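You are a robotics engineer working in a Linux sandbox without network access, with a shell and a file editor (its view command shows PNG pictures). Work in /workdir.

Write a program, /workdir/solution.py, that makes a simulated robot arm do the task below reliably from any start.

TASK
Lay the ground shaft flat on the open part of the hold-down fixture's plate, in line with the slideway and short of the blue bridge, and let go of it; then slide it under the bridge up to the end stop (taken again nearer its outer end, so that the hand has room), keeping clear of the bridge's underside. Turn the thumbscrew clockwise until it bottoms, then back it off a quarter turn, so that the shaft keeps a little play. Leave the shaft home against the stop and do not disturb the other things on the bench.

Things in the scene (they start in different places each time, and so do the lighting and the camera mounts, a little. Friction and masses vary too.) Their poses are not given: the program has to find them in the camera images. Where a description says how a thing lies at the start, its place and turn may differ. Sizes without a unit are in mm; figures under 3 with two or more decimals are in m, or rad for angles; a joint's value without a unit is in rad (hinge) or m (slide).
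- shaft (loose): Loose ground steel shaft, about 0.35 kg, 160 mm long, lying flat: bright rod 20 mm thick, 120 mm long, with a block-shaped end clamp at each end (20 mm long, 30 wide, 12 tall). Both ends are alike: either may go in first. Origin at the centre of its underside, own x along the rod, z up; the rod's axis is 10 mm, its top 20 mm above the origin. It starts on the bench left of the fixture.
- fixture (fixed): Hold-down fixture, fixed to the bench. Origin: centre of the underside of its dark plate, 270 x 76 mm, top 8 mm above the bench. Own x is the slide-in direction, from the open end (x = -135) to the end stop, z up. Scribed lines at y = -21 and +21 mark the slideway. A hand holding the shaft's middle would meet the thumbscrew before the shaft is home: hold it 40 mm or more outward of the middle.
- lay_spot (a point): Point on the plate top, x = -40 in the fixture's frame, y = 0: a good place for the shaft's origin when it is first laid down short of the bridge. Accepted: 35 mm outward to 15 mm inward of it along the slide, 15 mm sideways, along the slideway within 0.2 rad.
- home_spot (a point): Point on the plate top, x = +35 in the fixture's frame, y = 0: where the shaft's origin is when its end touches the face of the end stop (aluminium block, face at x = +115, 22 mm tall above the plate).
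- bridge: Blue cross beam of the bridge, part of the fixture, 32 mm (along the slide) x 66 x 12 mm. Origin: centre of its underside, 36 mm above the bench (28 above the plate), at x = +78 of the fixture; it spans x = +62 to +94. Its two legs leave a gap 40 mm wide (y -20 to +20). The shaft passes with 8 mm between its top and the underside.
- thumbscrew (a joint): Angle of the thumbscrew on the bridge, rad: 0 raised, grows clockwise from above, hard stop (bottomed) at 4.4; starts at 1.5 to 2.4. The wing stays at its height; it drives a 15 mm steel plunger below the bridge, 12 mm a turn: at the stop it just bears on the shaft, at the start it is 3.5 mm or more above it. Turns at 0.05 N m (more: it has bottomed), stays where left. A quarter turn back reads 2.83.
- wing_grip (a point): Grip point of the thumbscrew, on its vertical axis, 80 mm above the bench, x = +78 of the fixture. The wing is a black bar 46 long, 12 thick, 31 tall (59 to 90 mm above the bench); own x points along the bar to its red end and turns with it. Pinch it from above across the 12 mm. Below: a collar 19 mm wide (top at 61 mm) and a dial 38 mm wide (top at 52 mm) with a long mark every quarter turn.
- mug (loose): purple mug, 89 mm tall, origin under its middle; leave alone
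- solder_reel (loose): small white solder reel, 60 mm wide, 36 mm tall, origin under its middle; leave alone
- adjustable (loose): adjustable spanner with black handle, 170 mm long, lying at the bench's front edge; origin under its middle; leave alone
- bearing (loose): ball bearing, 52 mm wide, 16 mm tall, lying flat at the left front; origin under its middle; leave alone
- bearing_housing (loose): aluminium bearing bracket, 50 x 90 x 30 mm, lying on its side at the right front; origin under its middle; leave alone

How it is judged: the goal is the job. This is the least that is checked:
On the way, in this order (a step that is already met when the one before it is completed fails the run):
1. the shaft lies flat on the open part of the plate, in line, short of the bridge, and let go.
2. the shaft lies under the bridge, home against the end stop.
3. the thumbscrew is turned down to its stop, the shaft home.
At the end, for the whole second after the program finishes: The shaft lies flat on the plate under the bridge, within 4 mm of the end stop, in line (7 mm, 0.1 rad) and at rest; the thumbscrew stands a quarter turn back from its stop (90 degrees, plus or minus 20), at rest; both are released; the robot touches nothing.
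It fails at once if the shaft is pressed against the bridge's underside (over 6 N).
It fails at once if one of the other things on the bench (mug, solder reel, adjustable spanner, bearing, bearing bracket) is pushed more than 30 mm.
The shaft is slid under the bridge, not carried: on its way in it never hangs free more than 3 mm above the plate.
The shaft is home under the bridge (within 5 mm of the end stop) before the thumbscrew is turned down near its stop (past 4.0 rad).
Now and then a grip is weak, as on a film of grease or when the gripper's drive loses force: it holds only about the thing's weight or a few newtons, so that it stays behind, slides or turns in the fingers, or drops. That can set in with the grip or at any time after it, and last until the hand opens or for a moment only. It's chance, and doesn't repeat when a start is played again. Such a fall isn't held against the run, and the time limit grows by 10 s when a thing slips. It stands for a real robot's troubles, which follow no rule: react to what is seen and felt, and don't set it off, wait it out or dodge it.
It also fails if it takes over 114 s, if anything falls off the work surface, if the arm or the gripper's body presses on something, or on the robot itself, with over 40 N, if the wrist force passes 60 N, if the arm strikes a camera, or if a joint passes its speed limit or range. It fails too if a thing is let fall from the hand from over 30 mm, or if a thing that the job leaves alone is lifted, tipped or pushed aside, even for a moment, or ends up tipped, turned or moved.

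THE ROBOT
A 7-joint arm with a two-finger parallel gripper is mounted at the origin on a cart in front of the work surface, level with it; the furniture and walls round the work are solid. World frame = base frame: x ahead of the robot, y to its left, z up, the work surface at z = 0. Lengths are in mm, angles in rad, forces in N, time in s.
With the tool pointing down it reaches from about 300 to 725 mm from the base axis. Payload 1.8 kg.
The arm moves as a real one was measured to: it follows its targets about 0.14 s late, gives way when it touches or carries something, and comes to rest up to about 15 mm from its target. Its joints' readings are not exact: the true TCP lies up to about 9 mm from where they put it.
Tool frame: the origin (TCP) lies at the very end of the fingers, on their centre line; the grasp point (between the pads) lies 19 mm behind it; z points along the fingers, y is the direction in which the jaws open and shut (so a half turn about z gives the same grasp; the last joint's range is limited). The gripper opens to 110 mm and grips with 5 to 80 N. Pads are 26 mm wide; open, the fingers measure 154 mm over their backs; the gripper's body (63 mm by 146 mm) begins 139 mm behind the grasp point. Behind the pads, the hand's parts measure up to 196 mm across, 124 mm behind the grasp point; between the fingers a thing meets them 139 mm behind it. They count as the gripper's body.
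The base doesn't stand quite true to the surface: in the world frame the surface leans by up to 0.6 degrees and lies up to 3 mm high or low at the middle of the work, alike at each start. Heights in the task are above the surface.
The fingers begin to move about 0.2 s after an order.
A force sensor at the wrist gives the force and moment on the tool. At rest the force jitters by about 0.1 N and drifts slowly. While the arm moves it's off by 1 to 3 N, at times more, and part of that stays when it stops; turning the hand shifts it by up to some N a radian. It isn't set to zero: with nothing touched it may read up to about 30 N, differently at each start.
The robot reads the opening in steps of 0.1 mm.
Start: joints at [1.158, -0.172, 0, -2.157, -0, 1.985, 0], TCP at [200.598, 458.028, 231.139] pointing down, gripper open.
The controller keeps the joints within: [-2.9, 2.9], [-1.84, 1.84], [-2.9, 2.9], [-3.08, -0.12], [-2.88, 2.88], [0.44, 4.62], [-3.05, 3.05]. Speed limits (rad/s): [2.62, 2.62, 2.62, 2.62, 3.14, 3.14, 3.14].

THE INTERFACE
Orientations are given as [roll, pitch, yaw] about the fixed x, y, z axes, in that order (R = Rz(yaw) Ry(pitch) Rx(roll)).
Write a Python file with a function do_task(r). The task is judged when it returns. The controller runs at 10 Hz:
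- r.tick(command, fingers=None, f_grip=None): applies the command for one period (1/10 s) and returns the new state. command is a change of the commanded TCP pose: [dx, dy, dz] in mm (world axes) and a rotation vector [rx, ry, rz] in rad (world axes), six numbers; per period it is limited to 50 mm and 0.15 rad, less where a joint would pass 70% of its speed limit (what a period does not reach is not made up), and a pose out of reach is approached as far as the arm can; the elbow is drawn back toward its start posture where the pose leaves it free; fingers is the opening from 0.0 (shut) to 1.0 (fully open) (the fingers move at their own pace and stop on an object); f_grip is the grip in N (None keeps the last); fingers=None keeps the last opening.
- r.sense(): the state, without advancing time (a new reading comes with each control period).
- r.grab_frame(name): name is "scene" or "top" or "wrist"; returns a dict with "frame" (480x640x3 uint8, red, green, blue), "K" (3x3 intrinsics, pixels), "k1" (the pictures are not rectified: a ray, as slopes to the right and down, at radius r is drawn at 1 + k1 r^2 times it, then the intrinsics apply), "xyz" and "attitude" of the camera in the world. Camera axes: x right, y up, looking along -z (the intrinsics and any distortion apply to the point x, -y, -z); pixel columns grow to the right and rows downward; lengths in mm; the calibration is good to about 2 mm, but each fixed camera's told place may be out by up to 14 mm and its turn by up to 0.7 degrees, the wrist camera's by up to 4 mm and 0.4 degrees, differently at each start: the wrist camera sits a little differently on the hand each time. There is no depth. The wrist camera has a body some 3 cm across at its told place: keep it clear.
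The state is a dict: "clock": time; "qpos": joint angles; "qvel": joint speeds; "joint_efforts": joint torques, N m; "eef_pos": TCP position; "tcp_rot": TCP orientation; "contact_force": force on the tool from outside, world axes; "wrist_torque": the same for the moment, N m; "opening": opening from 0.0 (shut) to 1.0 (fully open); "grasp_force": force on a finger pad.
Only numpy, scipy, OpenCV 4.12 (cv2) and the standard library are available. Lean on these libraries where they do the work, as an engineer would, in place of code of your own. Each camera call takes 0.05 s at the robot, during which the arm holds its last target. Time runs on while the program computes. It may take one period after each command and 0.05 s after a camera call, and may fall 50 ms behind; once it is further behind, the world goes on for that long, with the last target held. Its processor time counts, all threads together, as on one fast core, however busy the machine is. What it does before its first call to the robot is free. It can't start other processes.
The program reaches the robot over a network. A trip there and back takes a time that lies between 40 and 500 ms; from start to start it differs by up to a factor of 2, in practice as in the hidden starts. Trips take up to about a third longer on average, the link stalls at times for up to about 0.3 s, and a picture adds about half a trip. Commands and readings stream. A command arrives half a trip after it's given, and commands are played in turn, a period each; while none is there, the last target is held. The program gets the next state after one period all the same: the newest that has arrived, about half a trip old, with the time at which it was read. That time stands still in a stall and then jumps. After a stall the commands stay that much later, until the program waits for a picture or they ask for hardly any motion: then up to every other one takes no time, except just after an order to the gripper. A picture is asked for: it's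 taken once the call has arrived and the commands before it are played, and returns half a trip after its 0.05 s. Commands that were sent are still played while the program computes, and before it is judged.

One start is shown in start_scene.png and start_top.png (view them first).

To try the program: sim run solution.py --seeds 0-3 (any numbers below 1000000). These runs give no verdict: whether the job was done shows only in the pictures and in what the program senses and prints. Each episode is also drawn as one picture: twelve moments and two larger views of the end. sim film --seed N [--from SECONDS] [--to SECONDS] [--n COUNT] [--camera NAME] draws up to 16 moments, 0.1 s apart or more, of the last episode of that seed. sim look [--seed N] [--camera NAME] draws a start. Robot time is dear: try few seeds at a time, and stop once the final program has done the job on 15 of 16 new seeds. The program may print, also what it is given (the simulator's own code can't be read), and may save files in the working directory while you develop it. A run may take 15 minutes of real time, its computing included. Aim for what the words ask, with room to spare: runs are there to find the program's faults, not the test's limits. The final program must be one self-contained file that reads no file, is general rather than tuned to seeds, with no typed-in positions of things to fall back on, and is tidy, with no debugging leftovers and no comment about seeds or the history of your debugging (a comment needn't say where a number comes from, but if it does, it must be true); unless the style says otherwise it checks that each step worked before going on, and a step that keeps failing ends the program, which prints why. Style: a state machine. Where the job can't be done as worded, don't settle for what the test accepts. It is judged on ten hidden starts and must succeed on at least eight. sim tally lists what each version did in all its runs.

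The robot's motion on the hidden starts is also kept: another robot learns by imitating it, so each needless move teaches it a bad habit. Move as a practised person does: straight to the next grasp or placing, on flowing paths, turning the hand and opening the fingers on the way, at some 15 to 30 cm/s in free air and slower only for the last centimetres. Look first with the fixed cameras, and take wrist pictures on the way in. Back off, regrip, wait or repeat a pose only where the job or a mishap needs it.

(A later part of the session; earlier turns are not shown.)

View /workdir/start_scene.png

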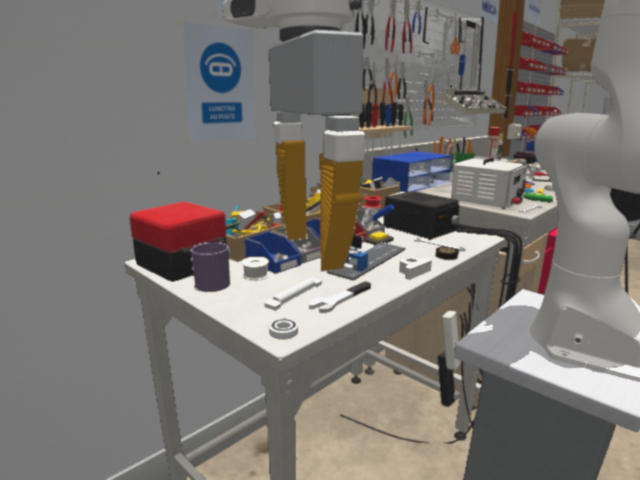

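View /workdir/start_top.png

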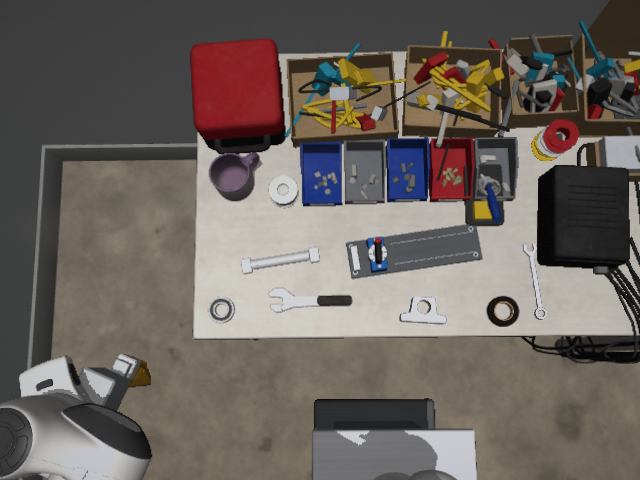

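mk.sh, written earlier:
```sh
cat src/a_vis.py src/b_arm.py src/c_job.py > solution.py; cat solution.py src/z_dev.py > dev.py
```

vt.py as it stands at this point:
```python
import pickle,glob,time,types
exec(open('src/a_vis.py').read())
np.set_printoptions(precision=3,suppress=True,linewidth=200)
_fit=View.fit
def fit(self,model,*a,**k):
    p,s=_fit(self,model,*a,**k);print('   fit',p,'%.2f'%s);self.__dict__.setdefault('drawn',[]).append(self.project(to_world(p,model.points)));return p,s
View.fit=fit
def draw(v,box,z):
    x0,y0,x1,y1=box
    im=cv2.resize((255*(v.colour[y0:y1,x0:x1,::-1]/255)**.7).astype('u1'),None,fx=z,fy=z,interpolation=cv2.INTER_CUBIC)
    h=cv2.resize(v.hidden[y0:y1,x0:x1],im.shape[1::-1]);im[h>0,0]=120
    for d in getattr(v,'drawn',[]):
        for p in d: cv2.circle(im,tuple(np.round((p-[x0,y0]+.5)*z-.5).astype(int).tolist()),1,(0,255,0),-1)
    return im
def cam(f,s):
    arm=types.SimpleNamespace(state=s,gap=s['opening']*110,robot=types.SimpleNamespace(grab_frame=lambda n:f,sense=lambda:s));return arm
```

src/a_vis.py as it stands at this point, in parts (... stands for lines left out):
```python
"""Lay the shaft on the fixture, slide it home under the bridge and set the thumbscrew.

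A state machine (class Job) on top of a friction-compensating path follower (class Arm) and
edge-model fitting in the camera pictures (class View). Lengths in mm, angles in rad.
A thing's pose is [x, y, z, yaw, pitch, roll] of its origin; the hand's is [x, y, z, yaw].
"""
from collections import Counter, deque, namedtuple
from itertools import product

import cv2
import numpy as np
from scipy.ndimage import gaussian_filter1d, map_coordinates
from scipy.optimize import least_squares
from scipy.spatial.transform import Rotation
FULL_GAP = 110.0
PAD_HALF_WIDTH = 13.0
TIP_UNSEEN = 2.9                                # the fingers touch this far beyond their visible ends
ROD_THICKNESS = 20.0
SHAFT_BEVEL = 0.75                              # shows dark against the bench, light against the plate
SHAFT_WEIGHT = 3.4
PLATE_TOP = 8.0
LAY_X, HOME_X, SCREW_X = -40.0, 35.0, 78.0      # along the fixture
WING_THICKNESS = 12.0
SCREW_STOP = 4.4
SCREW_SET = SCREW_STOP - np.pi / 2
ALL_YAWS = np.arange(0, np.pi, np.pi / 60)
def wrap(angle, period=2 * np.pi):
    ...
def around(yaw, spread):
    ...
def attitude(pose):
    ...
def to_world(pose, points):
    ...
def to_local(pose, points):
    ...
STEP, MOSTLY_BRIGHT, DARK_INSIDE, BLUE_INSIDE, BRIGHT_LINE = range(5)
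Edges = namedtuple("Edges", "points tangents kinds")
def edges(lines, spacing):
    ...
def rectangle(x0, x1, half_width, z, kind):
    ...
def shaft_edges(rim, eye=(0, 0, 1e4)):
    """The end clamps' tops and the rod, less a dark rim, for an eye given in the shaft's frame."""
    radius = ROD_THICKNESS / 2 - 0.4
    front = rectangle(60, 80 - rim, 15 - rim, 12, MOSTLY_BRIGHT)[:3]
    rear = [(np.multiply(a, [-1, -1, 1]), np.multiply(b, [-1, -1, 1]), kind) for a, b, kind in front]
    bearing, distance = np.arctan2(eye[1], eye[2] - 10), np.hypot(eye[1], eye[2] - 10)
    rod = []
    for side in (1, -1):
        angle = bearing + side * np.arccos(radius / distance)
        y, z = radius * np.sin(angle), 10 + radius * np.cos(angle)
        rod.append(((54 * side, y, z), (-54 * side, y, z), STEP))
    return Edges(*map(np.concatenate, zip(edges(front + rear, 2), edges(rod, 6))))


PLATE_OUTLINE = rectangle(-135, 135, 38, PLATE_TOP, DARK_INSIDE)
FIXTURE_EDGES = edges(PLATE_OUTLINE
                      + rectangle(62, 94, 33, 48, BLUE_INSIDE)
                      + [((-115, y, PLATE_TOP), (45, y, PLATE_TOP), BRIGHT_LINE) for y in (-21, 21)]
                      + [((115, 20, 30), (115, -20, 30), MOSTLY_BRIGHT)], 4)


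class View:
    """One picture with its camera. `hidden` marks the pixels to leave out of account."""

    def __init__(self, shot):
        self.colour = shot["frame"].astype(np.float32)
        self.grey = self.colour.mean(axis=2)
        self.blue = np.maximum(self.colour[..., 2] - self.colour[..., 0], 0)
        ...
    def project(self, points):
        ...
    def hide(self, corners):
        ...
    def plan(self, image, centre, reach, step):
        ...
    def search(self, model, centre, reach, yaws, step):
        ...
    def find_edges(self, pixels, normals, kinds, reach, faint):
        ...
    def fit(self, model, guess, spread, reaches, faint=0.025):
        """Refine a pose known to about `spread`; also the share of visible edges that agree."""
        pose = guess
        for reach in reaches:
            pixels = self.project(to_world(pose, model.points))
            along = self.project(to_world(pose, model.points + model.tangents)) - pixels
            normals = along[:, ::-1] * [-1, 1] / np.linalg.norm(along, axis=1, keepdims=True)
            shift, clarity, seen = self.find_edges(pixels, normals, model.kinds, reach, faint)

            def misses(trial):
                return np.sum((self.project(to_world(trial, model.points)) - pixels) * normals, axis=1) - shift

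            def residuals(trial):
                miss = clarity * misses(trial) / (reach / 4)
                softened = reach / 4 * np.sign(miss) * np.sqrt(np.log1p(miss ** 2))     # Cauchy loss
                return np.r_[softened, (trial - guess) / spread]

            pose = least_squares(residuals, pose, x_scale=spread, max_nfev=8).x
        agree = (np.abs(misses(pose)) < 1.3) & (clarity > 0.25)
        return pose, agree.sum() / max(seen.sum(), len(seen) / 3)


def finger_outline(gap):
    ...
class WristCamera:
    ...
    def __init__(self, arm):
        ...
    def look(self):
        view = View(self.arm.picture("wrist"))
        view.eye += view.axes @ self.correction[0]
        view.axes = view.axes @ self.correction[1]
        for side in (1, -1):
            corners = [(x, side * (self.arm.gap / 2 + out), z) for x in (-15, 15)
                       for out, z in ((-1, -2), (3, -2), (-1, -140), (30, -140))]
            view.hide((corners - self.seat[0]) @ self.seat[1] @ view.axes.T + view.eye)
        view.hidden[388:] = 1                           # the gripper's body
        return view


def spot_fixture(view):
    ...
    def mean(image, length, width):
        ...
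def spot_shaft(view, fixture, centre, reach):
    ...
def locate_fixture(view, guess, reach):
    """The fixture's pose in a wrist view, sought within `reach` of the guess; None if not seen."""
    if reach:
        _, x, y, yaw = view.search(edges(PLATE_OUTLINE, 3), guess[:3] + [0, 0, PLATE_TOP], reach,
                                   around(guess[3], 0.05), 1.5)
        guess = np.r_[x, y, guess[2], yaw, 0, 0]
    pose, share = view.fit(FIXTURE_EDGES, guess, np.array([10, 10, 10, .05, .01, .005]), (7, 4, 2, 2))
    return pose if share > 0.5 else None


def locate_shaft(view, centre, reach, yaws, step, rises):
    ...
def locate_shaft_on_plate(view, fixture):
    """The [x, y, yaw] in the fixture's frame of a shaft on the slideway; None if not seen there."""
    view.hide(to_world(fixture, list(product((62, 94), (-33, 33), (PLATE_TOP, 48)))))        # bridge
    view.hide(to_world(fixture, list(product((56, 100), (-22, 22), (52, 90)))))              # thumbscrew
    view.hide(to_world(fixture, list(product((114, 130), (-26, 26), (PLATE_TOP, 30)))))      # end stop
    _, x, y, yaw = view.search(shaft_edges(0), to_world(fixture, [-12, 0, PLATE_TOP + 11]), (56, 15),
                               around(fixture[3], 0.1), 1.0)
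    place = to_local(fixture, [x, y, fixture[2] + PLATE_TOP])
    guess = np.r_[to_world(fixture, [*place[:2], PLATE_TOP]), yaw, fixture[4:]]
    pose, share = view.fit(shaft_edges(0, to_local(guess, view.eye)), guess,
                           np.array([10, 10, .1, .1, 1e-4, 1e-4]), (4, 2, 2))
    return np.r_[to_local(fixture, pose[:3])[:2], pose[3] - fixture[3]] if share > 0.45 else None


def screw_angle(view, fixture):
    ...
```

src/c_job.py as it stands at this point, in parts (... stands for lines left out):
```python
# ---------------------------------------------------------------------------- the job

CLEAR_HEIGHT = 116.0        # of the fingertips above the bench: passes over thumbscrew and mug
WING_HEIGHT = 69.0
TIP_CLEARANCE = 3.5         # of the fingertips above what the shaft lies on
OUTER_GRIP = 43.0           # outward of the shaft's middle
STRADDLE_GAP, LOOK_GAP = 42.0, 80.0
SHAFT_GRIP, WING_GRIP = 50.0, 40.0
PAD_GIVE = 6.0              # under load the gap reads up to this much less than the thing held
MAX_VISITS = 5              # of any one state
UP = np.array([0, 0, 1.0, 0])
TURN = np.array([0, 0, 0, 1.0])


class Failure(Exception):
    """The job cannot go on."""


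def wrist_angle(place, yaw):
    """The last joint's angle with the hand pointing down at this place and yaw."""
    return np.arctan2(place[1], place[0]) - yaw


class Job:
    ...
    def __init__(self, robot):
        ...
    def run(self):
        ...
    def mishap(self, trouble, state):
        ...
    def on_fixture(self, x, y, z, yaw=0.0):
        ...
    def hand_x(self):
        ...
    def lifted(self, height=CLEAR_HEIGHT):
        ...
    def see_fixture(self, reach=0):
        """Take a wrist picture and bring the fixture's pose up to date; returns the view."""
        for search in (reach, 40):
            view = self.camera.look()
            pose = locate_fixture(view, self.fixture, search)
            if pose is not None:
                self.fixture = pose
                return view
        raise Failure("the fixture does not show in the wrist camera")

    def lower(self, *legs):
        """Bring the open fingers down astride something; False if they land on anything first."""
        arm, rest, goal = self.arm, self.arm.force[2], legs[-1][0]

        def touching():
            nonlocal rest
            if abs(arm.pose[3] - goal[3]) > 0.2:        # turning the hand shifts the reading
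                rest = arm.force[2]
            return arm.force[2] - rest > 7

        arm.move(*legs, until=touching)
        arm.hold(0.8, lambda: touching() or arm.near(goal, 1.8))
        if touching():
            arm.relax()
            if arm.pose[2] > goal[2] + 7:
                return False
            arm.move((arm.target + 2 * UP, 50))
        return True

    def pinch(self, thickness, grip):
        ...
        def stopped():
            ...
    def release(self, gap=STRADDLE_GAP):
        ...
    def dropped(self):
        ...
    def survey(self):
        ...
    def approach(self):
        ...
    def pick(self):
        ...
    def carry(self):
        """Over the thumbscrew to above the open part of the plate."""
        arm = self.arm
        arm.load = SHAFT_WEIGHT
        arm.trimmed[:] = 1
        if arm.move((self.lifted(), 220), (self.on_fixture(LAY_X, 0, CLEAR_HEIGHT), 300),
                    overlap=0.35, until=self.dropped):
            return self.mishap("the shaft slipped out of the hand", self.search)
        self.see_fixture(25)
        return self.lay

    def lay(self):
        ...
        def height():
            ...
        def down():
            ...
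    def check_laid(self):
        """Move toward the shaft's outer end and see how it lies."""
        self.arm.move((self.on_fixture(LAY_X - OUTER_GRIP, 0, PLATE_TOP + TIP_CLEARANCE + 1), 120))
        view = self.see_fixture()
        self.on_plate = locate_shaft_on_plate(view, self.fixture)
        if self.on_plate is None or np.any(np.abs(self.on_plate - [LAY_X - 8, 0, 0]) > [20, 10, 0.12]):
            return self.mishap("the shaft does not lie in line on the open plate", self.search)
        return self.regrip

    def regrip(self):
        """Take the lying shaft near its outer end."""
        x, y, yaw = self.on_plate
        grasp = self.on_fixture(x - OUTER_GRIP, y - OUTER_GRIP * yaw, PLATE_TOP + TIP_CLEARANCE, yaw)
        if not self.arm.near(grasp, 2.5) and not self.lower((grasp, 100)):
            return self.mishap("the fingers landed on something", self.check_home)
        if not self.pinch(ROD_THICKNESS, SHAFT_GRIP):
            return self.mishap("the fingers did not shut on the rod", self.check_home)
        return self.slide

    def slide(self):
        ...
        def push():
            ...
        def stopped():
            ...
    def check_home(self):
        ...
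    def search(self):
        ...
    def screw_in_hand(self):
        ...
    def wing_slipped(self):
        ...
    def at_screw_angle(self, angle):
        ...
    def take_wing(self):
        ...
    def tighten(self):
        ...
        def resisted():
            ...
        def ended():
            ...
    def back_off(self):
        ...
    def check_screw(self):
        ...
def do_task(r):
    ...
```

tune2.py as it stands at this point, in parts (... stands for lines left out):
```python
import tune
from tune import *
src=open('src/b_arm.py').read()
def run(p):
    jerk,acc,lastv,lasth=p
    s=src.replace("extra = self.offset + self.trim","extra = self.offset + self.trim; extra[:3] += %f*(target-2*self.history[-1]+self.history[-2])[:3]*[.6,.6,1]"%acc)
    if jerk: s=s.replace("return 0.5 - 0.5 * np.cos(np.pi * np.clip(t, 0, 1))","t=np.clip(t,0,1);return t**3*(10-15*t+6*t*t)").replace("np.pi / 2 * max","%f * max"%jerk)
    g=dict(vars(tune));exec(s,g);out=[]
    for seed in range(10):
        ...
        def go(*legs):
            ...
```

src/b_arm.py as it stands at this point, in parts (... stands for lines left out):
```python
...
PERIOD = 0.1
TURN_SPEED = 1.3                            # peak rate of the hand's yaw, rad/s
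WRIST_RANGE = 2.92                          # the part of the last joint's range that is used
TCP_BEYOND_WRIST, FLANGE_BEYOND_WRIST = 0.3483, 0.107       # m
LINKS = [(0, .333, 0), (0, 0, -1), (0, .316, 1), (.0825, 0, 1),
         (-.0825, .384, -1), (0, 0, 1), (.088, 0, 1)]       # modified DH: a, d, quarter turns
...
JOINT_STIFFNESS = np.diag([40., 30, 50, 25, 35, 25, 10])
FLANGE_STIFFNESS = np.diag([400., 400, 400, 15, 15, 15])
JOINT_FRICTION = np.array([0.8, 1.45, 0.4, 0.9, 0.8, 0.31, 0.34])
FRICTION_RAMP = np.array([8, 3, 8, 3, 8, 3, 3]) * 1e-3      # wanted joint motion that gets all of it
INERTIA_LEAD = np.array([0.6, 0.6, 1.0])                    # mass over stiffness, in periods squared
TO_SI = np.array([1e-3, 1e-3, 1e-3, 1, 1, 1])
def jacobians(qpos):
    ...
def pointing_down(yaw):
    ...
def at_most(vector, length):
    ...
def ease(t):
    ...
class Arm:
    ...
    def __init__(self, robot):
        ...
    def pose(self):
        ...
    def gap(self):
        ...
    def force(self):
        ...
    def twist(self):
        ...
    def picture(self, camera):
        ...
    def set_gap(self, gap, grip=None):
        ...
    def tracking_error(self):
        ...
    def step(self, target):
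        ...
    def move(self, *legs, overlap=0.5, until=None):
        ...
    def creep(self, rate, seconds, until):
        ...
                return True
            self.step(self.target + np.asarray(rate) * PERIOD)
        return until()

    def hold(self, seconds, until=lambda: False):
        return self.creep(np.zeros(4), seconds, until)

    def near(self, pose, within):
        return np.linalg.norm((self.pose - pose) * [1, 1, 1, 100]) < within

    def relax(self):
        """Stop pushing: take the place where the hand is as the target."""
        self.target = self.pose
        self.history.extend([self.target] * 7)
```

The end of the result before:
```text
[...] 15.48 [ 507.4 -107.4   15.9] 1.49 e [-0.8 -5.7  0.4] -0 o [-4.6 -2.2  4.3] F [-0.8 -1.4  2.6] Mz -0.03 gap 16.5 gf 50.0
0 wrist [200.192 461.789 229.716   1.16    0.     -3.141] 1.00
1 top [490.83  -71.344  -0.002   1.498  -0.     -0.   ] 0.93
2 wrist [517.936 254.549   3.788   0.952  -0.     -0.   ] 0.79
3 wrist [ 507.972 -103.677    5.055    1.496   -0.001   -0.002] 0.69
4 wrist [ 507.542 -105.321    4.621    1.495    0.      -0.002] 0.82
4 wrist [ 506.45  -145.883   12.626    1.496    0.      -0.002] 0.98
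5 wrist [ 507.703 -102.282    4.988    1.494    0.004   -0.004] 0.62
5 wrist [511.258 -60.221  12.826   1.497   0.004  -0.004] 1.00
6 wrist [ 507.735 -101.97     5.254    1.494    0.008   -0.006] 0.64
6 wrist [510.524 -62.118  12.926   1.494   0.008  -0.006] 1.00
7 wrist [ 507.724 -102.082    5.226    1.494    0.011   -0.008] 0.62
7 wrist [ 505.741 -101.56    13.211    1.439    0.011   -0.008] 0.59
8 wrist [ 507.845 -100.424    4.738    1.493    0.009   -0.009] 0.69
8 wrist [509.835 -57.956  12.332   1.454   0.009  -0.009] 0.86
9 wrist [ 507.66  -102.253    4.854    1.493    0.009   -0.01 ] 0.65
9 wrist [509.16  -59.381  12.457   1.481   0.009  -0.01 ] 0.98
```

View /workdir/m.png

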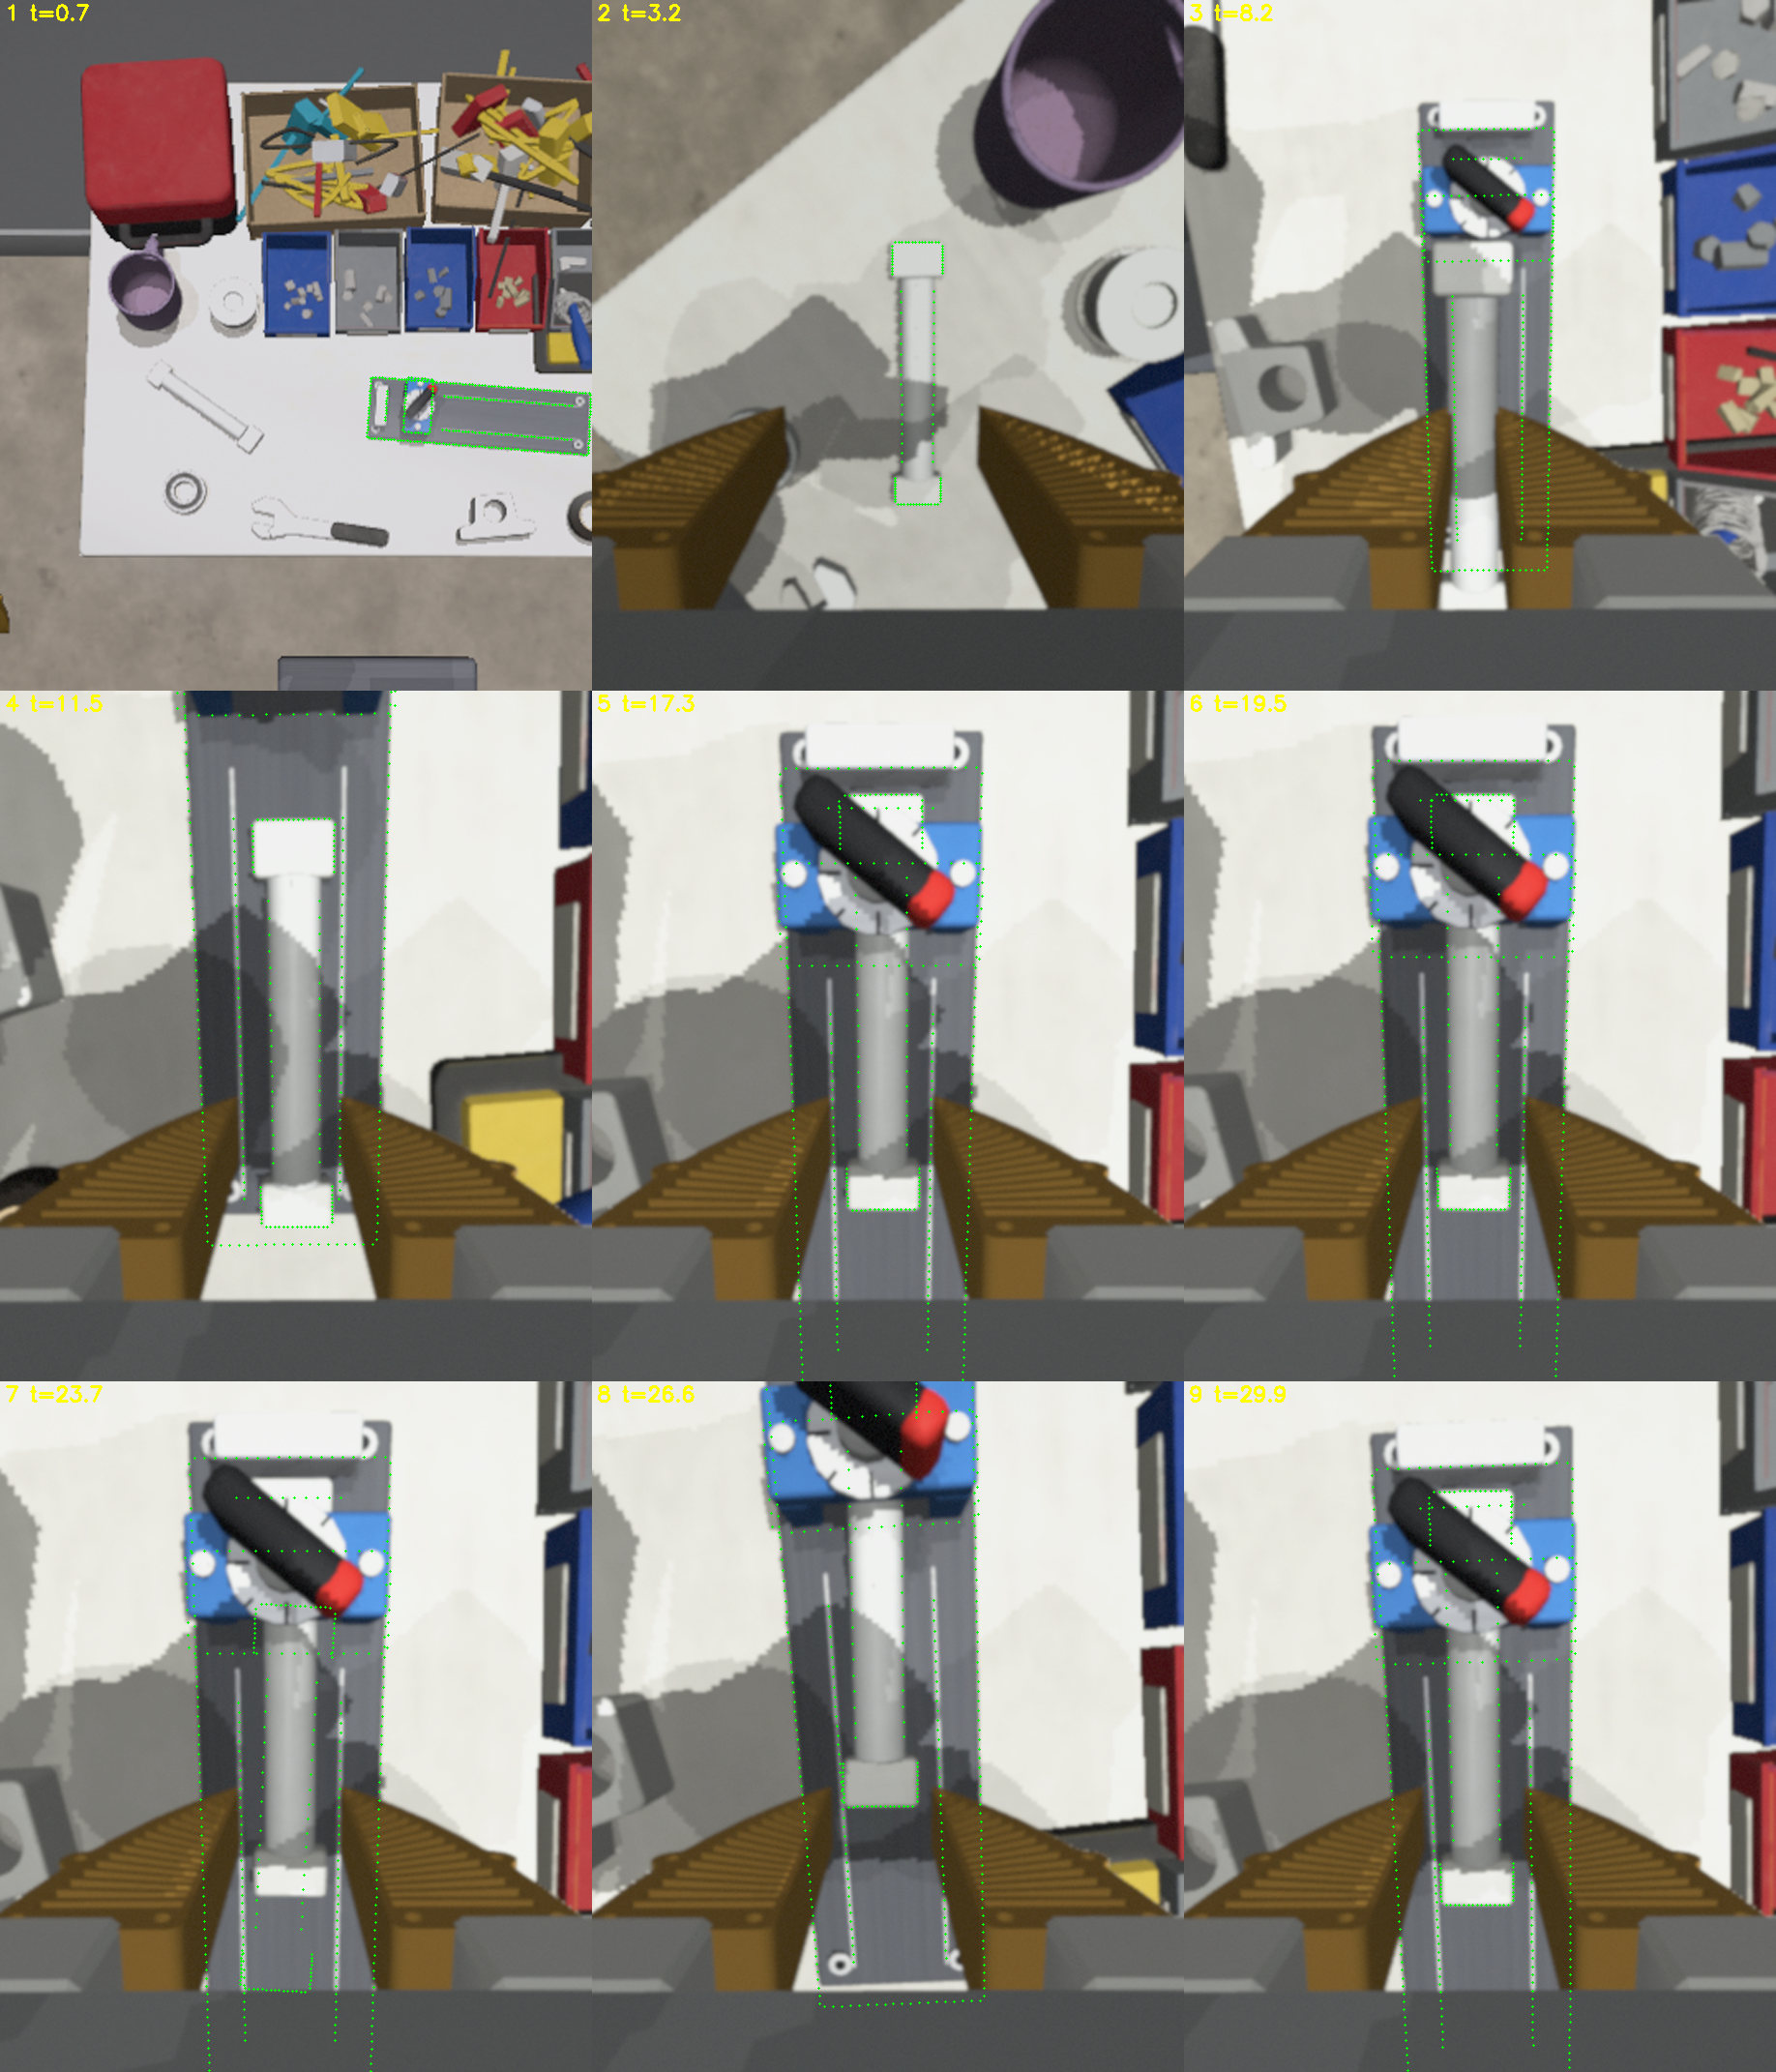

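```bash
cd /workdir; python3 - <<'E'
def rep(s,a,b):
    assert a in s,a
    return s.replace(a,b)
s=open('src/a_vis.py').read()
a=s.index("PLATE_OUTLINE = ");b=s.index("class View")
s=s[:a]+'''def fixture_edges():
    """The plate, its scribed lines, the beam's top and the stop's face, less what is always covered."""
    model = edges(rectangle(-135, 135, 38, PLATE_TOP, DARK_INSIDE) + rectangle(62, 94, 33, 48, BLUE_INSIDE)
                  + [((-115, y, PLATE_TOP), (45, y, PLATE_TOP), BRIGHT_LINE) for y in (-21, 21)]
                  + [((115, 22, 30), (115, -22, 30), MOSTLY_BRIGHT)], 3)
    x, y, _ = model.points.T
    covered = (model.kinds == BLUE_INSIDE) & (np.abs(y) < 20) | (x > 130) & (np.abs(y) < 29)
    return Edges(*(part[~covered] for part in model))


FIXTURE_EDGES = fixture_edges()


'''+s[b:]
s=rep(s,'''        return pose, agree.sum() / max(seen.sum(), len(seen) / 3)''','''        lengthwise = np.abs(model.tangents[:, 0]) > 0.5
        return pose, min(agree[way].sum() / max(seen[way].sum(), way.sum() / 6) for way in (lengthwise, ~lengthwise))''')
s=rep(s,'''        """Refine a pose known to about `spread`; also the share of visible edges that agree."""''','''        """Refine a pose known to about `spread`, seeking edges within these reaches (pixels) in turn.

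        Also returns the share of visible edges that agree, lengthwise or crosswise, whichever is less.
        """''')
s=rep(s,'''        _, x, y, yaw = view.search(edges(PLATE_OUTLINE, 3), guess[:3] + [0, 0, PLATE_TOP], reach,
                                   around(guess[3], 0.05), 1.5)
        guess = np.r_[x, y, guess[2], yaw, 0, 0]
''','''        # The plate's long sides give the line of the slide, the blue beam the place along it.
        sides = edges(rectangle(-135, 135, 38, PLATE_TOP, DARK_INSIDE)[::2], 3)
        _, x, y, yaw = view.search(sides, guess[:3] + [0, 0, PLATE_TOP], (0, reach), around(guess[3], 0.05), 1.0)
        guess = np.r_[x, y, guess[2], yaw, 0, 0]
        shifts = np.arange(-reach - 22, reach + 23)
        strip = to_world(guess, list(product(SCREW_X + shifts, (-31, -27, -22, 22, 27, 31), [48])))
        blue = map_coordinates(view.blue, view.project(strip).T[::-1], order=1).reshape(len(shifts), -1).mean(axis=1)
        beam = np.correlate(blue, np.r_[[-1] * 6, [0.5] * 33, [-1] * 6])
        guess[:3] = to_world(guess, [np.argmax(beam) - reach, 0, 0])
''')
open('src/a_vis.py','w').write(s)
s=open('src/c_job.py').read()
s=rep(s,"TIP_CLEARANCE = 3.5 ","TIP_CLEARANCE = 4.0 ")
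s=rep(s,"        self.arm.move((self.on_fixture(LAY_X - OUTER_GRIP, 0, PLATE_TOP + TIP_CLEARANCE + 1), 120))","        x, y, _ = to_local(self.fixture, self.arm.pose[:3])\n        self.arm.move((self.on_fixture(x - OUTER_GRIP, y, PLATE_TOP + TIP_CLEARANCE), 120))")
s=rep(s,"if not self.arm.near(grasp, 2.5) and","if apart(self.arm.target, grasp) > 3 and")
s=rep(s,"arm.hold(0.8, lambda: touching() or arm.near(goal, 1.8))","arm.hold(0.7, lambda: touching() or apart(arm.pose, goal) < 2.2)")
s=rep(s,"self.see_fixture(25)","self.see_fixture(30)")
s=rep(s,"def wrist_angle(",'''def apart(a, b):
    """The distance between two hand poses, a hundredth of a radian counting as a millimetre."""
    return np.linalg.norm((a - b) * [1, 1, 1, 100])


def wrist_angle(''')
open('src/c_job.py','w').write(s)
s=open('src/b_arm.py').read()
s=rep(s,'''    def near(self, pose, within):
        return np.linalg.norm((self.pose - pose) * [1, 1, 1, 100]) < within

''','')
open('src/b_arm.py','w').write(s)
E
cat > t6.py <<'E'
import vt
from vt import *
import sys
from multiprocessing import Pool
def fit(self,m,*a,**k):
    p,s=vt._fit(self,m,*a,**k);self.share=s;return p,s
View.fit=fit
def go(n):
    L=pickle.load(open(n,'rb'));P=L['pics'];g=np.random.default_rng(0)
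    def C(k):
        a=cam(*P[k][2:]);a.picture=lambda n:P[k][2];return a
    W=WristCamera(C(0))
    v=View(P[1][2]);F=spot_fixture(v);o=n[4:-4]+' top %.2f'%v.share;S=spot_shaft(v,F,F[:3]+[0,300,0],180)
    W.arm=C(2);v=W.look();S2=locate_shaft(v,S[:3],40,around(S[3],.075),1,(-6,0,6,12));o+=' shaft %.2f z%.1f'%(v.share,S2[2]);F[:3]+=S2[:3]-S[:3]
    if len(P)>11: return o
    W.arm=C(3);v=W.look();t=time.process_time();F1=locate_fixture(v,F,30);o+=' | fix %.2f d%s t%.2f'%(v.share,(F1-F)[:3].round(0),time.process_time()-t)
    bad=0
    for _ in range(8):
        G=locate_fixture(v,F1+np.r_[g.uniform(-20,20,2),g.uniform(-6,6),g.uniform(-.03,.03),0,0],30);bad+=10 if G is not None and np.abs(G-F1).max()>2 else G is None
    wrong=[]
    for d in (-18,-10,10,18):
        G=F1.copy();G[:3]=to_world(F1,[d,0,0]);G=locate_fixture(v,G,0);wrong.append(0 if G is not None and np.abs(G-F1).max()<2 else v.share)
    o+=' bad %d wrong %.2f'%(bad,max(wrong))
    for k in range(4,len(P)):
        W.arm=C(k);v=W.look();G=locate_fixture(v,F1,0);o+=' | %.2f'%v.share
        if G is not None: F1=G;q=locate_shaft_on_plate(v,F1);o+=' %.2f %s'%(v.share,None if q is None else q[:2].round(1))
    return o
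for o in Pool(4).imap(go,sys.argv[1:]): print(o)
E
export OMP_NUM_THREADS=1; python3 t6.py d/r_*.pkl
```

```text
Traceback (most recent call last):
  File "/workdir/t6.py", line 1, in <module>
    import vt
  File "/workdir/vt.py", line 2, in <module>
    exec(open('src/a_vis.py').read())
    ~~~~^^^^^^^^^^^^^^^^^^^^^^^^^^^^^
  File "<string>", line 100
    class View). Lengths in mm, angles in rad.
              ^
SyntaxError: unmatched ')'
```

```bash
cd /workdir; python3 - <<'E'
s=open('src/a_vis.py').read()
s=s[:s.index("class View). Lengths",400)]+s[s.index("class View:"):]
open('src/a_vis.py','w').write(s)
E
grep -n "^def \|^class " src/a_vis.py; export OMP_NUM_THREADS=1; python3 t6.py d/r_*.pkl
```

```text
30:def wrap(angle, period=2 * np.pi):
34:def around(yaw, spread):
38:def attitude(pose):
42:def to_world(pose, points):
46:def to_local(pose, points):
57:def edges(lines, spacing):
68:def rectangle(x0, x1, half_width, z, kind):
73:def shaft_edges(rim, eye=(0, 0, 1e4)):
87:def fixture_edges():
100:class View:
199:def finger_outline(gap):
208:class WristCamera:
236:def spot_fixture(view):
261:def spot_shaft(view, fixture, centre, reach):
271:def locate_fixture(view, guess, reach):
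287:def locate_shaft(view, centre, reach, yaws, step, rises):
297:def locate_shaft_on_plate(view, fixture):
311:def screw_angle(view, fixture):
2170294 top 0.99 shaft 0.92 z5.4
2171395 top 0.61 shaft 0.80 z3.5 | fix 0.72 d[ 5. -4.  2.] t0.10 bad 0 wrong 0.43 | 0.95 0.60 [-39.4  -2.5] | 0.41 | 0.91 0.80 [35.2 -0.4]
2171399 top 0.97 shaft 0.75 z6.3 | fix 0.76 d[ 1. -6. -1.] t0.12 bad 0 wrong 0.28 | 0.94 1.00 [-39.7  -1.4] | 0.70 1.00 [34.9 -0.2] | 0.86 1.00 [34.7 -0.3]
2177105 top 0.97 shaft 0.66 z5.1 | fix 0.76 d[-2. -5.  0.] t0.10 bad 0 wrong 0.36 | 0.95 0.99 [-42.8   0.8] | 0.83 0.98 [34.9 -0.5] | 0.75 1.00 [34.3 -0.5]
2177137 top 0.98 shaft 0.82 z5.3 | fix 0.80 d[-1. -4.  0.] t0.10 bad 0 wrong 0.47 | 0.93 1.00 [-38.4  -1.6] | 0.78 1.00 [35.  -0.4] | 0.75 1.00 [34.9 -0.6]
2177158 top 0.96 shaft 0.82 z5.2 | fix 0.78 d[ 7. -5.  0.] t0.15 bad 0 wrong 0.36 | 0.94 1.00 [-42.9  -2.4] | 0.79 0.98 [34.7 -1.7] | 0.64 0.00 None | 0.81 1.00 [34.5 -1.6]
2177167 top 0.97 shaft 0.79 z5.0 | fix 0.86 d[  1. -10.  -1.] t0.10 bad 0 wrong 0.34 | 0.95 1.00 [-40.1  -2.5] | 0.76 1.00 [35.  -0.2] | 0.78 1.00 [34.6 -0.3] | 0.81 1.00 [34.7 -0.3]
multiprocessing.pool.RemoteTraceback: 
"""
Traceback (most recent call last):
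  File "/workdir/t6.py", line 16, in go
    W.arm=C(3);v=W.look();t=time.process_time();F1=locate_fixture(v,F,30);o+=' | fix %.2f d%s t%.2f'%(v.share,(F1-F)[:3].round(0),time.process_time()-t)
                                                                                                               ~~^~
TypeError: unsupported operand type(s) for -: 'NoneType' and 'float'
"""

The above exception was the direct cause of the following exception:

Traceback (most recent call last):
  File "/workdir/t6.py", line 28, in <module>
    for o in Pool(4).imap(go,sys.argv[1:]): print(o)
             ~~~~~~~~~~~~^^^^^^^^^^^^^^^^^
TypeError: unsupported operand type(s) for -: 'NoneType' and 'float'
```

```bash
cd /workdir; cat > t7.py <<'E'
import vt
from vt import *
import sys
ims=[]
for spec in sys.argv[1:]:
    n,k=spec.split(':');k=int(k);L=pickle.load(open('d/r_%s.pkl'%n,'rb'));P=L['pics']
    def C(k):
        a=cam(*P[k][2:]);a.picture=lambda n:P[k][2];return a
    W=WristCamera(C(0));W.arm=C(k);v=W.look();F=[f for f in L['fits'] if f[0]==k][0][2];m=FIXTURE_EDGES
    locate_fixture(v,F,30 if k==3 else 0)
    px=v.drawn[-1];pose=F
    al=v.project(to_world(F,m.points+m.tangents))-v.project(to_world(F,m.points));nr=al[:,::-1]*[-1,1]/np.linalg.norm(al,axis=1,keepdims=True)
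    sh,cl,seen=v.find_edges(px,nr,m.kinds,2,.025);v.drawn=[];im=draw(v,(240,20,400,260),4)
    for p,a,b,c in zip(px,sh,cl,seen):
        cv2.circle(im,tuple(np.round((p-[240,20]+.5)*4-.5).astype(int).tolist()),2,(90,90,90) if not c else (0,255,255) if b<.25 else (0,0,255) if abs(a)>1.3 else (0,255,0),-1)
    ims.append(im)
cv2.imwrite('m.png',np.hstack(ims))
E
python3 t7.py 2171395:5 2179194:3 2179777:3
```

View /workdir/m.png

```text
   fit [201.439 454.519 230.014   1.152   0.     -3.141] 1.00
   fit [528.546  53.852   5.591   1.393   0.004  -0.009] 0.41
   fit [201.659 457.15  232.015   1.159   0.     -3.141] 1.00
   fit [507.108  10.348   5.954   1.582   0.005  -0.003] 0.48
   fit [200.192 461.789 229.716   1.16    0.     -3.141] 1.00
   fit [509.016 -89.44    4.928   1.495   0.     -0.003] 0.81
```

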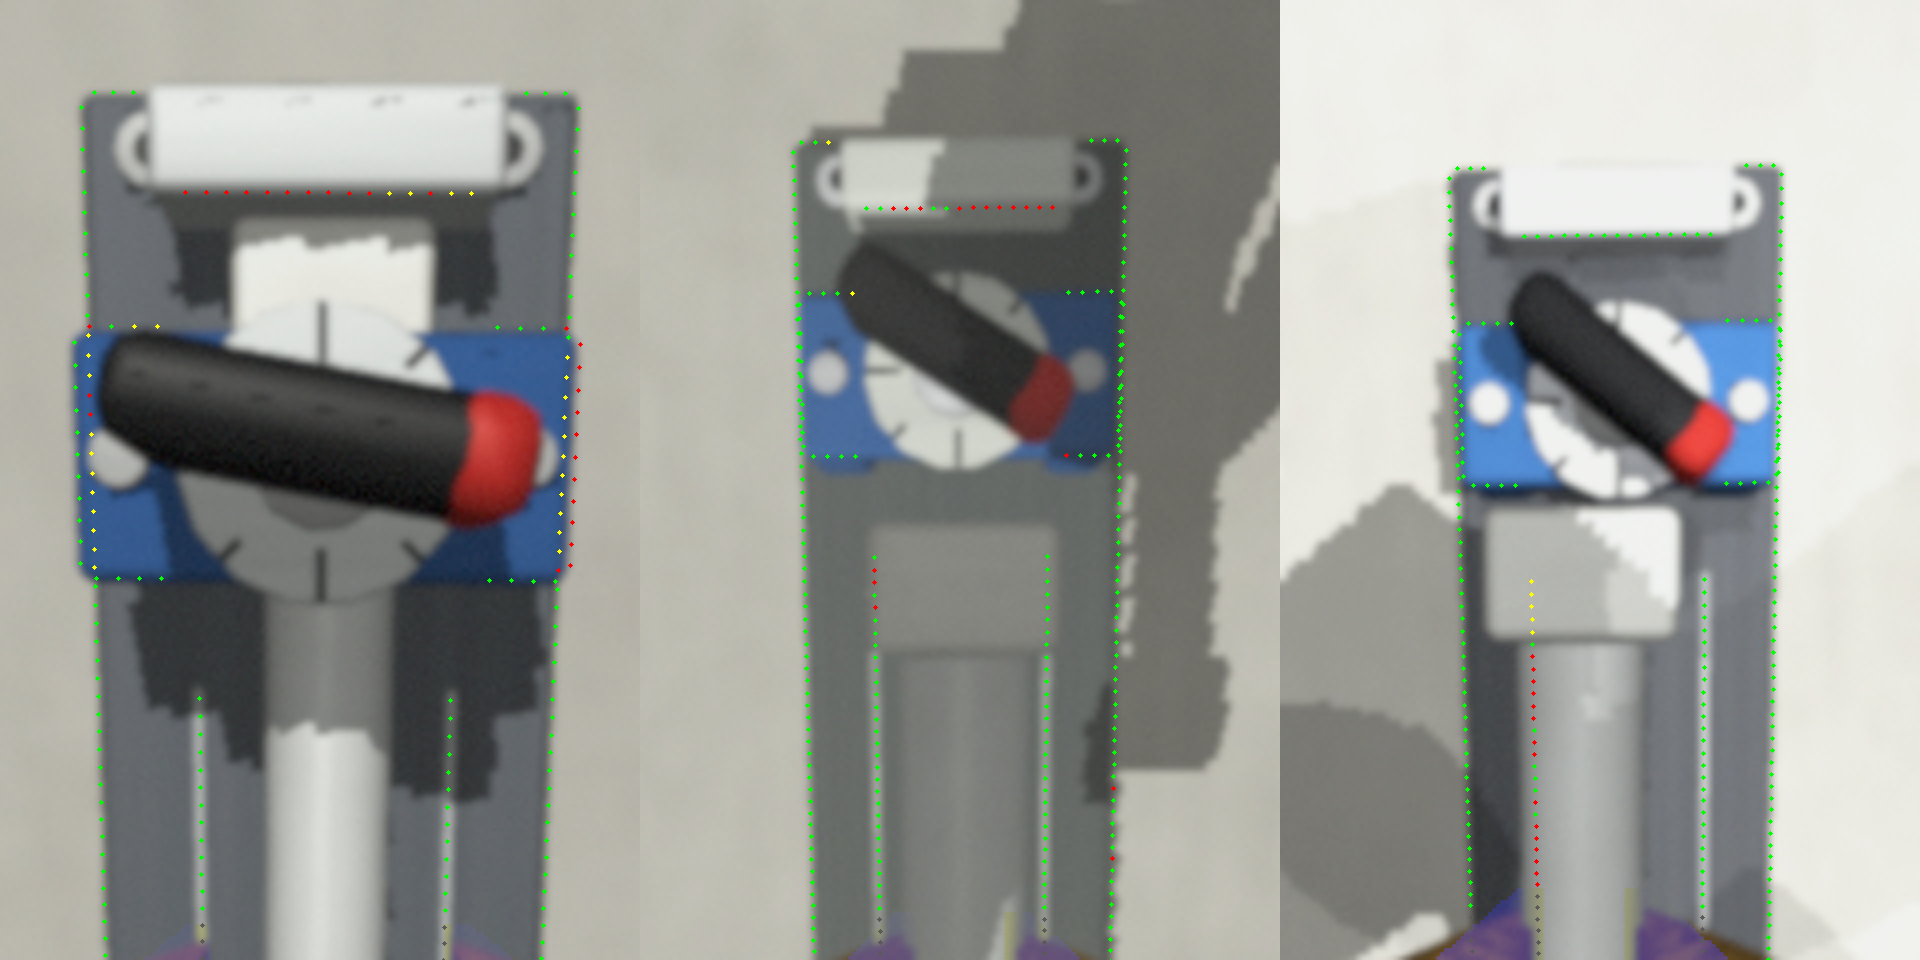

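```bash
cd /workdir; python3 - <<'E'
s=open('src/a_vis.py').read()
a=s.index("def fixture_edges");b=s.index("class View:")
s=s[:a]+'''def fixture_edges():
    """The plate, its scribed lines and the beam's top, less what the stop and the dial cover."""
    outline = rectangle(-135, 135, 38, PLATE_TOP, DARK_INSIDE) + rectangle(62, 94, 33, 48, BLUE_INSIDE)
    scribed = [((-115, y, PLATE_TOP), (45, y, PLATE_TOP), BRIGHT_LINE) for y in (-21, 21)]
    model = joined(edges(outline[::2] + scribed, 4), edges(outline[1::2], 1.5))
    x, y, z = model.points.T
    covered = (z > PLATE_TOP) & (np.abs(y) < 20) | (x > 130) & (np.abs(y) < 29)
    return Edges(*(part[~covered] for part in model))


FIXTURE_EDGES = fixture_edges()


'''+s[b:]
s=s.replace("def rectangle(",'''def joined(*models):
    return Edges(*map(np.concatenate, zip(*models)))


def rectangle(''').replace("Edges(*map(np.concatenate, zip(edges(front + rear, 2), edges(rod, 6))))","joined(edges(front + rear, 2), edges(rod, 6))")
open('src/a_vis.py','w').write(s)
E
sed -i "s/if len(P)>11: return o/if len(P)>11 or len(P)<4: return o/" t6.py; export OMP_NUM_THREADS=1; python3 t6.py d/r_*.pkl
```

```text
2170294 top 0.99 shaft 0.92 z5.4
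2171395 top 0.63 shaft 0.82 z3.5 | fix 0.66 d[ 5. -1.  2.] t0.10 bad 0 wrong 0.30 | 0.95 0.50 [-39.3  -2.5] | 0.81 0.95 [35.  -0.5] | 0.93 0.80 [34.8 -0.4]
2171399 top 0.96 shaft 0.71 z6.4 | fix 0.66 d[ 2. -8. -2.] t0.12 bad 0 wrong 0.15 | 0.94 1.00 [-39.8  -1.4] | 0.79 1.00 [35.  -0.3] | 0.97 1.00 [34.3 -0.3]
2177105 top 0.97 shaft 0.66 z5.0 | fix 0.66 d[-3. -6. -0.] t0.11 bad 0 wrong 0.31 | 0.96 0.99 [-42.8   0.8] | 0.85 0.98 [34.9 -0.5] | 0.97 1.00 [34.2 -0.5]
2177137 top 0.98 shaft 0.76 z5.3 | fix 0.73 d[-1. -4.  0.] t0.08 bad 0 wrong 0.24 | 0.92 1.00 [-38.4  -1.6] | 0.83 1.00 [34.9 -0.3] | 0.98 1.00 [34.6 -0.6]
2177158 top 0.96 shaft 0.82 z5.3 | fix 0.67 d[ 7. -6.  0.] t0.10 bad 0 wrong 0.21 | 0.95 1.00 [-42.9  -2.4] | 0.80 0.98 [34.8 -1.7] | 0.80 0.00 None | 0.95 1.00 [34.3 -1.6]
2177167 top 0.95 shaft 0.83 z5.0 | fix 0.73 d[  1. -10.  -1.] t0.10 bad 0 wrong 0.21 | 0.96 1.00 [-40.2  -2.6] | 0.79 1.00 [35.1 -0.3] | 0.98 1.00 [34.5 -0.3] | 0.97 1.00 [34.4 -0.3]
2179194 top 0.92 shaft 0.79 z7.8 | fix 0.53 d[-3. -1. -2.] t0.13 bad 0 wrong 0.26 | 0.90 0.96 [-42.2  -1.6] | 0.82 1.00 [34.8 -0.7] | 0.91 1.00 [35.2 -0.4]
2179204 top 0.89 shaft 0.96 z4.2 | fix 0.69 d[2. 2. 0.] t0.11 bad 0 wrong 0.28 | 0.96 0.99 [-42.1  -1.9] | 0.80 1.00 [34.9 -0.5] | 0.95 1.00 [34.3 -0.6]
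2179274 top 0.95 shaft 0.78 z7.1 | fix 0.68 d[  2. -20.  -2.] t0.12 bad 0 wrong 0.27 | 0.95 0.57 [-42.2  -2.3] | 0.80 0.98 [35.3  0.8] | 0.93 0.98 [35.8  1.1]
2179291 top 0.99 shaft 0.71 z4.1 | fix 0.70 d[ 0. -2.  1.] t0.12 bad 0 wrong 0.32 | 0.95 0.76 [-41.3  -4. ] | 0.80 1.00 [35.  -0.2] | 0.94 1.00 [34.9 -0.5]
2179669 top 0.95 shaft 0.78 z4.1 | fix 0.73 d[ 1. -6.  2.] t0.09 bad 0 wrong 0.34 | 0.96 1.00 [-41.2  -1.7] | 0.89 1.00 [35.1 -0.7] | 0.96 1.00 [34.5 -1.1]
2179777 top 0.94 shaft 0.62 z3.8 | fix 0.70 d[ 1. -9.  1.] t0.08 bad 0 wrong 0.23 | 0.42 | 0.82 0.98 [29.7 -0.4] | 0.84 1.00 [27.5  0.2] | 0.84 0.98 [31.6 -0.3] | 0.89 0.83 [32.   1.2] | 0.83 0.96 [30.2  1.7]
```

```bash
cd /workdir; python3 - <<'E'
def rep(s,a,b):
    assert a in s,a
    return s.replace(a,b)
s=open('src/a_vis.py').read()
a=s.index("        for side in (1, -1):\n            corners = [(x, side");b=s.index("        view.hidden[388:]")
s=s[:a]+'''        bodies = [[(x, side * (self.arm.gap / 2 + out), z) for x in (-15, 15)
                   for out, z in ((-1, -2), (3, -2), (-1, -140), (30, -140))] for side in (1, -1)]
        if self.arm.load:
            bodies.append(list(product((-85, 85), (-16, 16), (-16, 4))))        # the carried shaft
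        for corners in bodies:
            view.hide((corners - self.seat[0]) @ self.seat[1] @ view.axes.T + view.eye)
'''+s[b:]
s=rep(s,"share > 0.45","share > 0.35")
open('src/a_vis.py','w').write(s)
s=open('src/c_job.py').read()
s=rep(s,"see_fixture(30)","see_fixture(35)").replace("(reach, 40)","(reach, 50)")
open('src/c_job.py','w').write(s)
s=open('vt.py').read()
s=rep(s,"state=s,","state=s,load=s['opening']<.2,")
open('vt.py','w').write(s)
E
export OMP_NUM_THREADS=1; python3 t6.py d/r_*.pkl | cut -c1-85; sh mk.sh
cat > src/inj.py <<'E'

_st=Arm.step; _S=dict(state='',n=0,done=set(),left=0)
_pp=print
def print(*a):
    t=' '.join(map(str,a))
    if ' s  ' in t: _S['state']=t.split()[-1]; _S['n']=0
    _pp(*a)
def _inj(self,t):
    _S['n']+=1; k=(_S['state'],_S['n'])
    if k in INJ and k not in _S['done']:
        _S['done'].add(k); g,n=INJ[k]; self.set_gap(g); _S['left']=n; _pp('   INJECT',k)
    elif _S['left']:
        _S['left']-=1
        if self.fingers is not None: _S['left']=0
        elif not _S['left']: self.set_gap(0)
    _st(self,t)
Arm.step=_inj
E
(cat dev.py src/inj.py; echo "INJ={('carry',2):(26,2),('slide',9):(24,99),('tighten',14):(22,99)}") > inj1.py
(cat dev.py src/inj.py; echo "INJ={('carry',9):(26,2),('back_off',6):(22,99)}") > inj2.py
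(cat dev.py src/inj.py; echo "INJ={('carry',21):(26,2),('slide',1):(24,99)}") > inj3.py
sim run inj1.py --seeds 24; sim run inj2.py --seeds 26; sim run inj3.py --seeds 27
```

```text
2170294 top 0.99 shaft 0.92 z5.4
2171395 top 0.63 shaft 0.82 z3.5 | fix 0.90 d[ 5. -1.  2.] t0.10 bad 0 wrong 0.49 | 0
2171399 top 0.96 shaft 0.71 z6.4 | fix 0.91 d[ 2. -8. -2.] t0.12 bad 0 wrong 0.26 | 0
2177105 top 0.97 shaft 0.66 z5.0 | fix 0.95 d[-2. -6. -0.] t0.08 bad 0 wrong 0.42 | 0
2177137 top 0.98 shaft 0.76 z5.3 | fix 0.97 d[-1. -4. -0.] t0.10 bad 0 wrong 0.44 | 0
2177158 top 0.96 shaft 0.82 z5.3 | fix 0.93 d[ 7. -5. -0.] t0.11 bad 0 wrong 0.26 | 0
2177167 top 0.95 shaft 0.83 z5.0 | fix 0.88 d[  1. -11.  -1.] t0.11 bad 0 wrong 0.24 
2179194 top 0.92 shaft 0.79 z7.8 | fix 0.76 d[-3. -1. -2.] t0.12 bad 0 wrong 0.40 | 0
2179204 top 0.89 shaft 0.96 z4.2 | fix 0.97 d[ 2.  3. -0.] t0.08 bad 0 wrong 0.51 | 0
2179274 top 0.95 shaft 0.78 z7.1 | fix 0.92 d[  2. -20.  -1.] t0.11 bad 0 wrong 0.26 
2179291 top 0.99 shaft 0.71 z4.1 | fix 0.92 d[ 1. -2.  1.] t0.12 bad 0 wrong 0.44 | 0
2179669 top 0.95 shaft 0.78 z4.1 | fix 1.00 d[ 1. -5.  1.] t0.10 bad 0 wrong 0.36 | 0
2179777 top 0.94 shaft 0.62 z3.8 | fix 0.97 d[  1. -10.   0.] t0.10 bad 0 wrong 0.34 
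seed 24: ran (47.64 s, 0.98 s of it while the program computed)
  peaks (forces smoothed over 0.04 s; joint_speed as a share of its limit): {'wrist_N': 6.51, 'joint_speed': 0.41}
  printed:
      0.3 s  survey
      0.7 s  approach
      3.3 s  pick
      5.4 s  carry
       INJECT ('carry', 2)
             the shaft slipped out of the hand
      6.3 s  search
      8.6 s  approach
      9.4 s  pick
     11.5 s  carry
     14.4 s  lay
     16.9 s  check_laid
     17.9 s  regrip
     18.7 s  slide
       INJECT ('slide', 9)
     21.5 s  check_home
             the shaft is not home, 27.6 mm short
     22.8 s  regrip
     24.5 s  slide
     26.3 s  check_home
             the shaft is not home, 7.5 mm short
     27.3 s  regrip
     28.7 s  slide
     30.1 s  check_home
     31.1 s  take_wing
     34.4 s  tighten
       INJECT ('tighten', 14)
             the wing turned in the fingers
     36.2 s  check_screw
     37.8 s  take_wing
     40.4 s  tighten
     42.2 s  back_off
     44.4 s  check_screw
    done: shaft 1.4 mm from the stop, thumbscrew at 2.82 rad
    d/r_2182707.pkl shares [1.0, 0.94, 0.59, 0.79, 0.71, 0.97, 0.97, 1.0, 0.73, 0.69, 0.82, 1.0, 0.8, 1.0, 0.95, 0.9, 1.0]
seed 24 drawn, picture: /workdir/pics/film_16_24.png
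1 run
seed 26: ran (43.82 s, 1.85 s of it while the program computed)
  peaks (forces smoothed over 0.04 s; joint_speed as a share of its limit): {'wrist_N': 15.82, 'joint_speed': 0.54}
  printed:
      0.3 s  survey
      0.6 s  approach
      3.1 s  pick
      5.2 s  carry
       INJECT ('carry', 9)
             the shaft slipped out of the hand
      6.7 s  search
      9.1 s  approach
     10.1 s  pick
     12.2 s  carry
     15.0 s  lay
     16.6 s  check_laid
             the shaft does not lie in line on the open plate
     17.6 s  search
     19.6 s  approach
     20.6 s  pick
             the fingers did not shut on the rod
     23.7 s  search
     30.0 s  survey
     30.5 s  approach
     34.5 s  pick
             the fingers landed on something
     35.9 s  search
     38.0 s  approach
     38.8 s  pick
             the fingers landed on something
     40.2 s  search
    stopped: step 'approach' keeps failing: the fingers landed on something
    d/r_2183733.pkl shares [1.0, 0.95, 0.75, 0.79, 0.64, 0.93, 0.93, 0.33, 0.61, 0.7, 0.46, 0.95, 0.61, 0.61, 0.63, 0.59]
seed 26 drawn, picture: /workdir/pics/film_17_26.png
1 run
seed 27: ran (39.81 s, 1.05 s of it while the program computed)
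  peaks (forces smoothed over 0.04 s; joint_speed as a share of its limit): {'wrist_N': 13.56, 'joint_speed': 0.52}
  printed:
      0.2 s  survey
      0.5 s  approach
      2.9 s  pick
      4.8 s  carry
       INJECT ('carry', 21)
      7.3 s  lay
             the shaft slipped out of the hand
      8.0 s  search
     10.7 s  approach
     11.4 s  pick
     13.4 s  carry
     14.7 s  lay
     16.5 s  check_laid
     17.4 s  regrip
     18.0 s  slide
       INJECT ('slide', 1)
     20.8 s  check_home
             the shaft is not home, 75.5 mm short
     21.8 s  regrip
     24.0 s  slide
     26.8 s  check_home
     27.6 s  take_wing
     30.9 s  tighten
     34.5 s  back_off
     36.8 s  check_screw
    done: shaft 1.1 mm from the stop, thumbscrew at 2.87 rad
    d/r_2184645.pkl shares [1.0, 0.98, 0.84, 0.95, 1.0, 1.0, 0.93, 0.95, 1.0, 0.8, 1.0, 0.79, 1.0, 0.93, 1.0]
seed 27 drawn, picture: /workdir/pics/film_18_27.png
1 run
```

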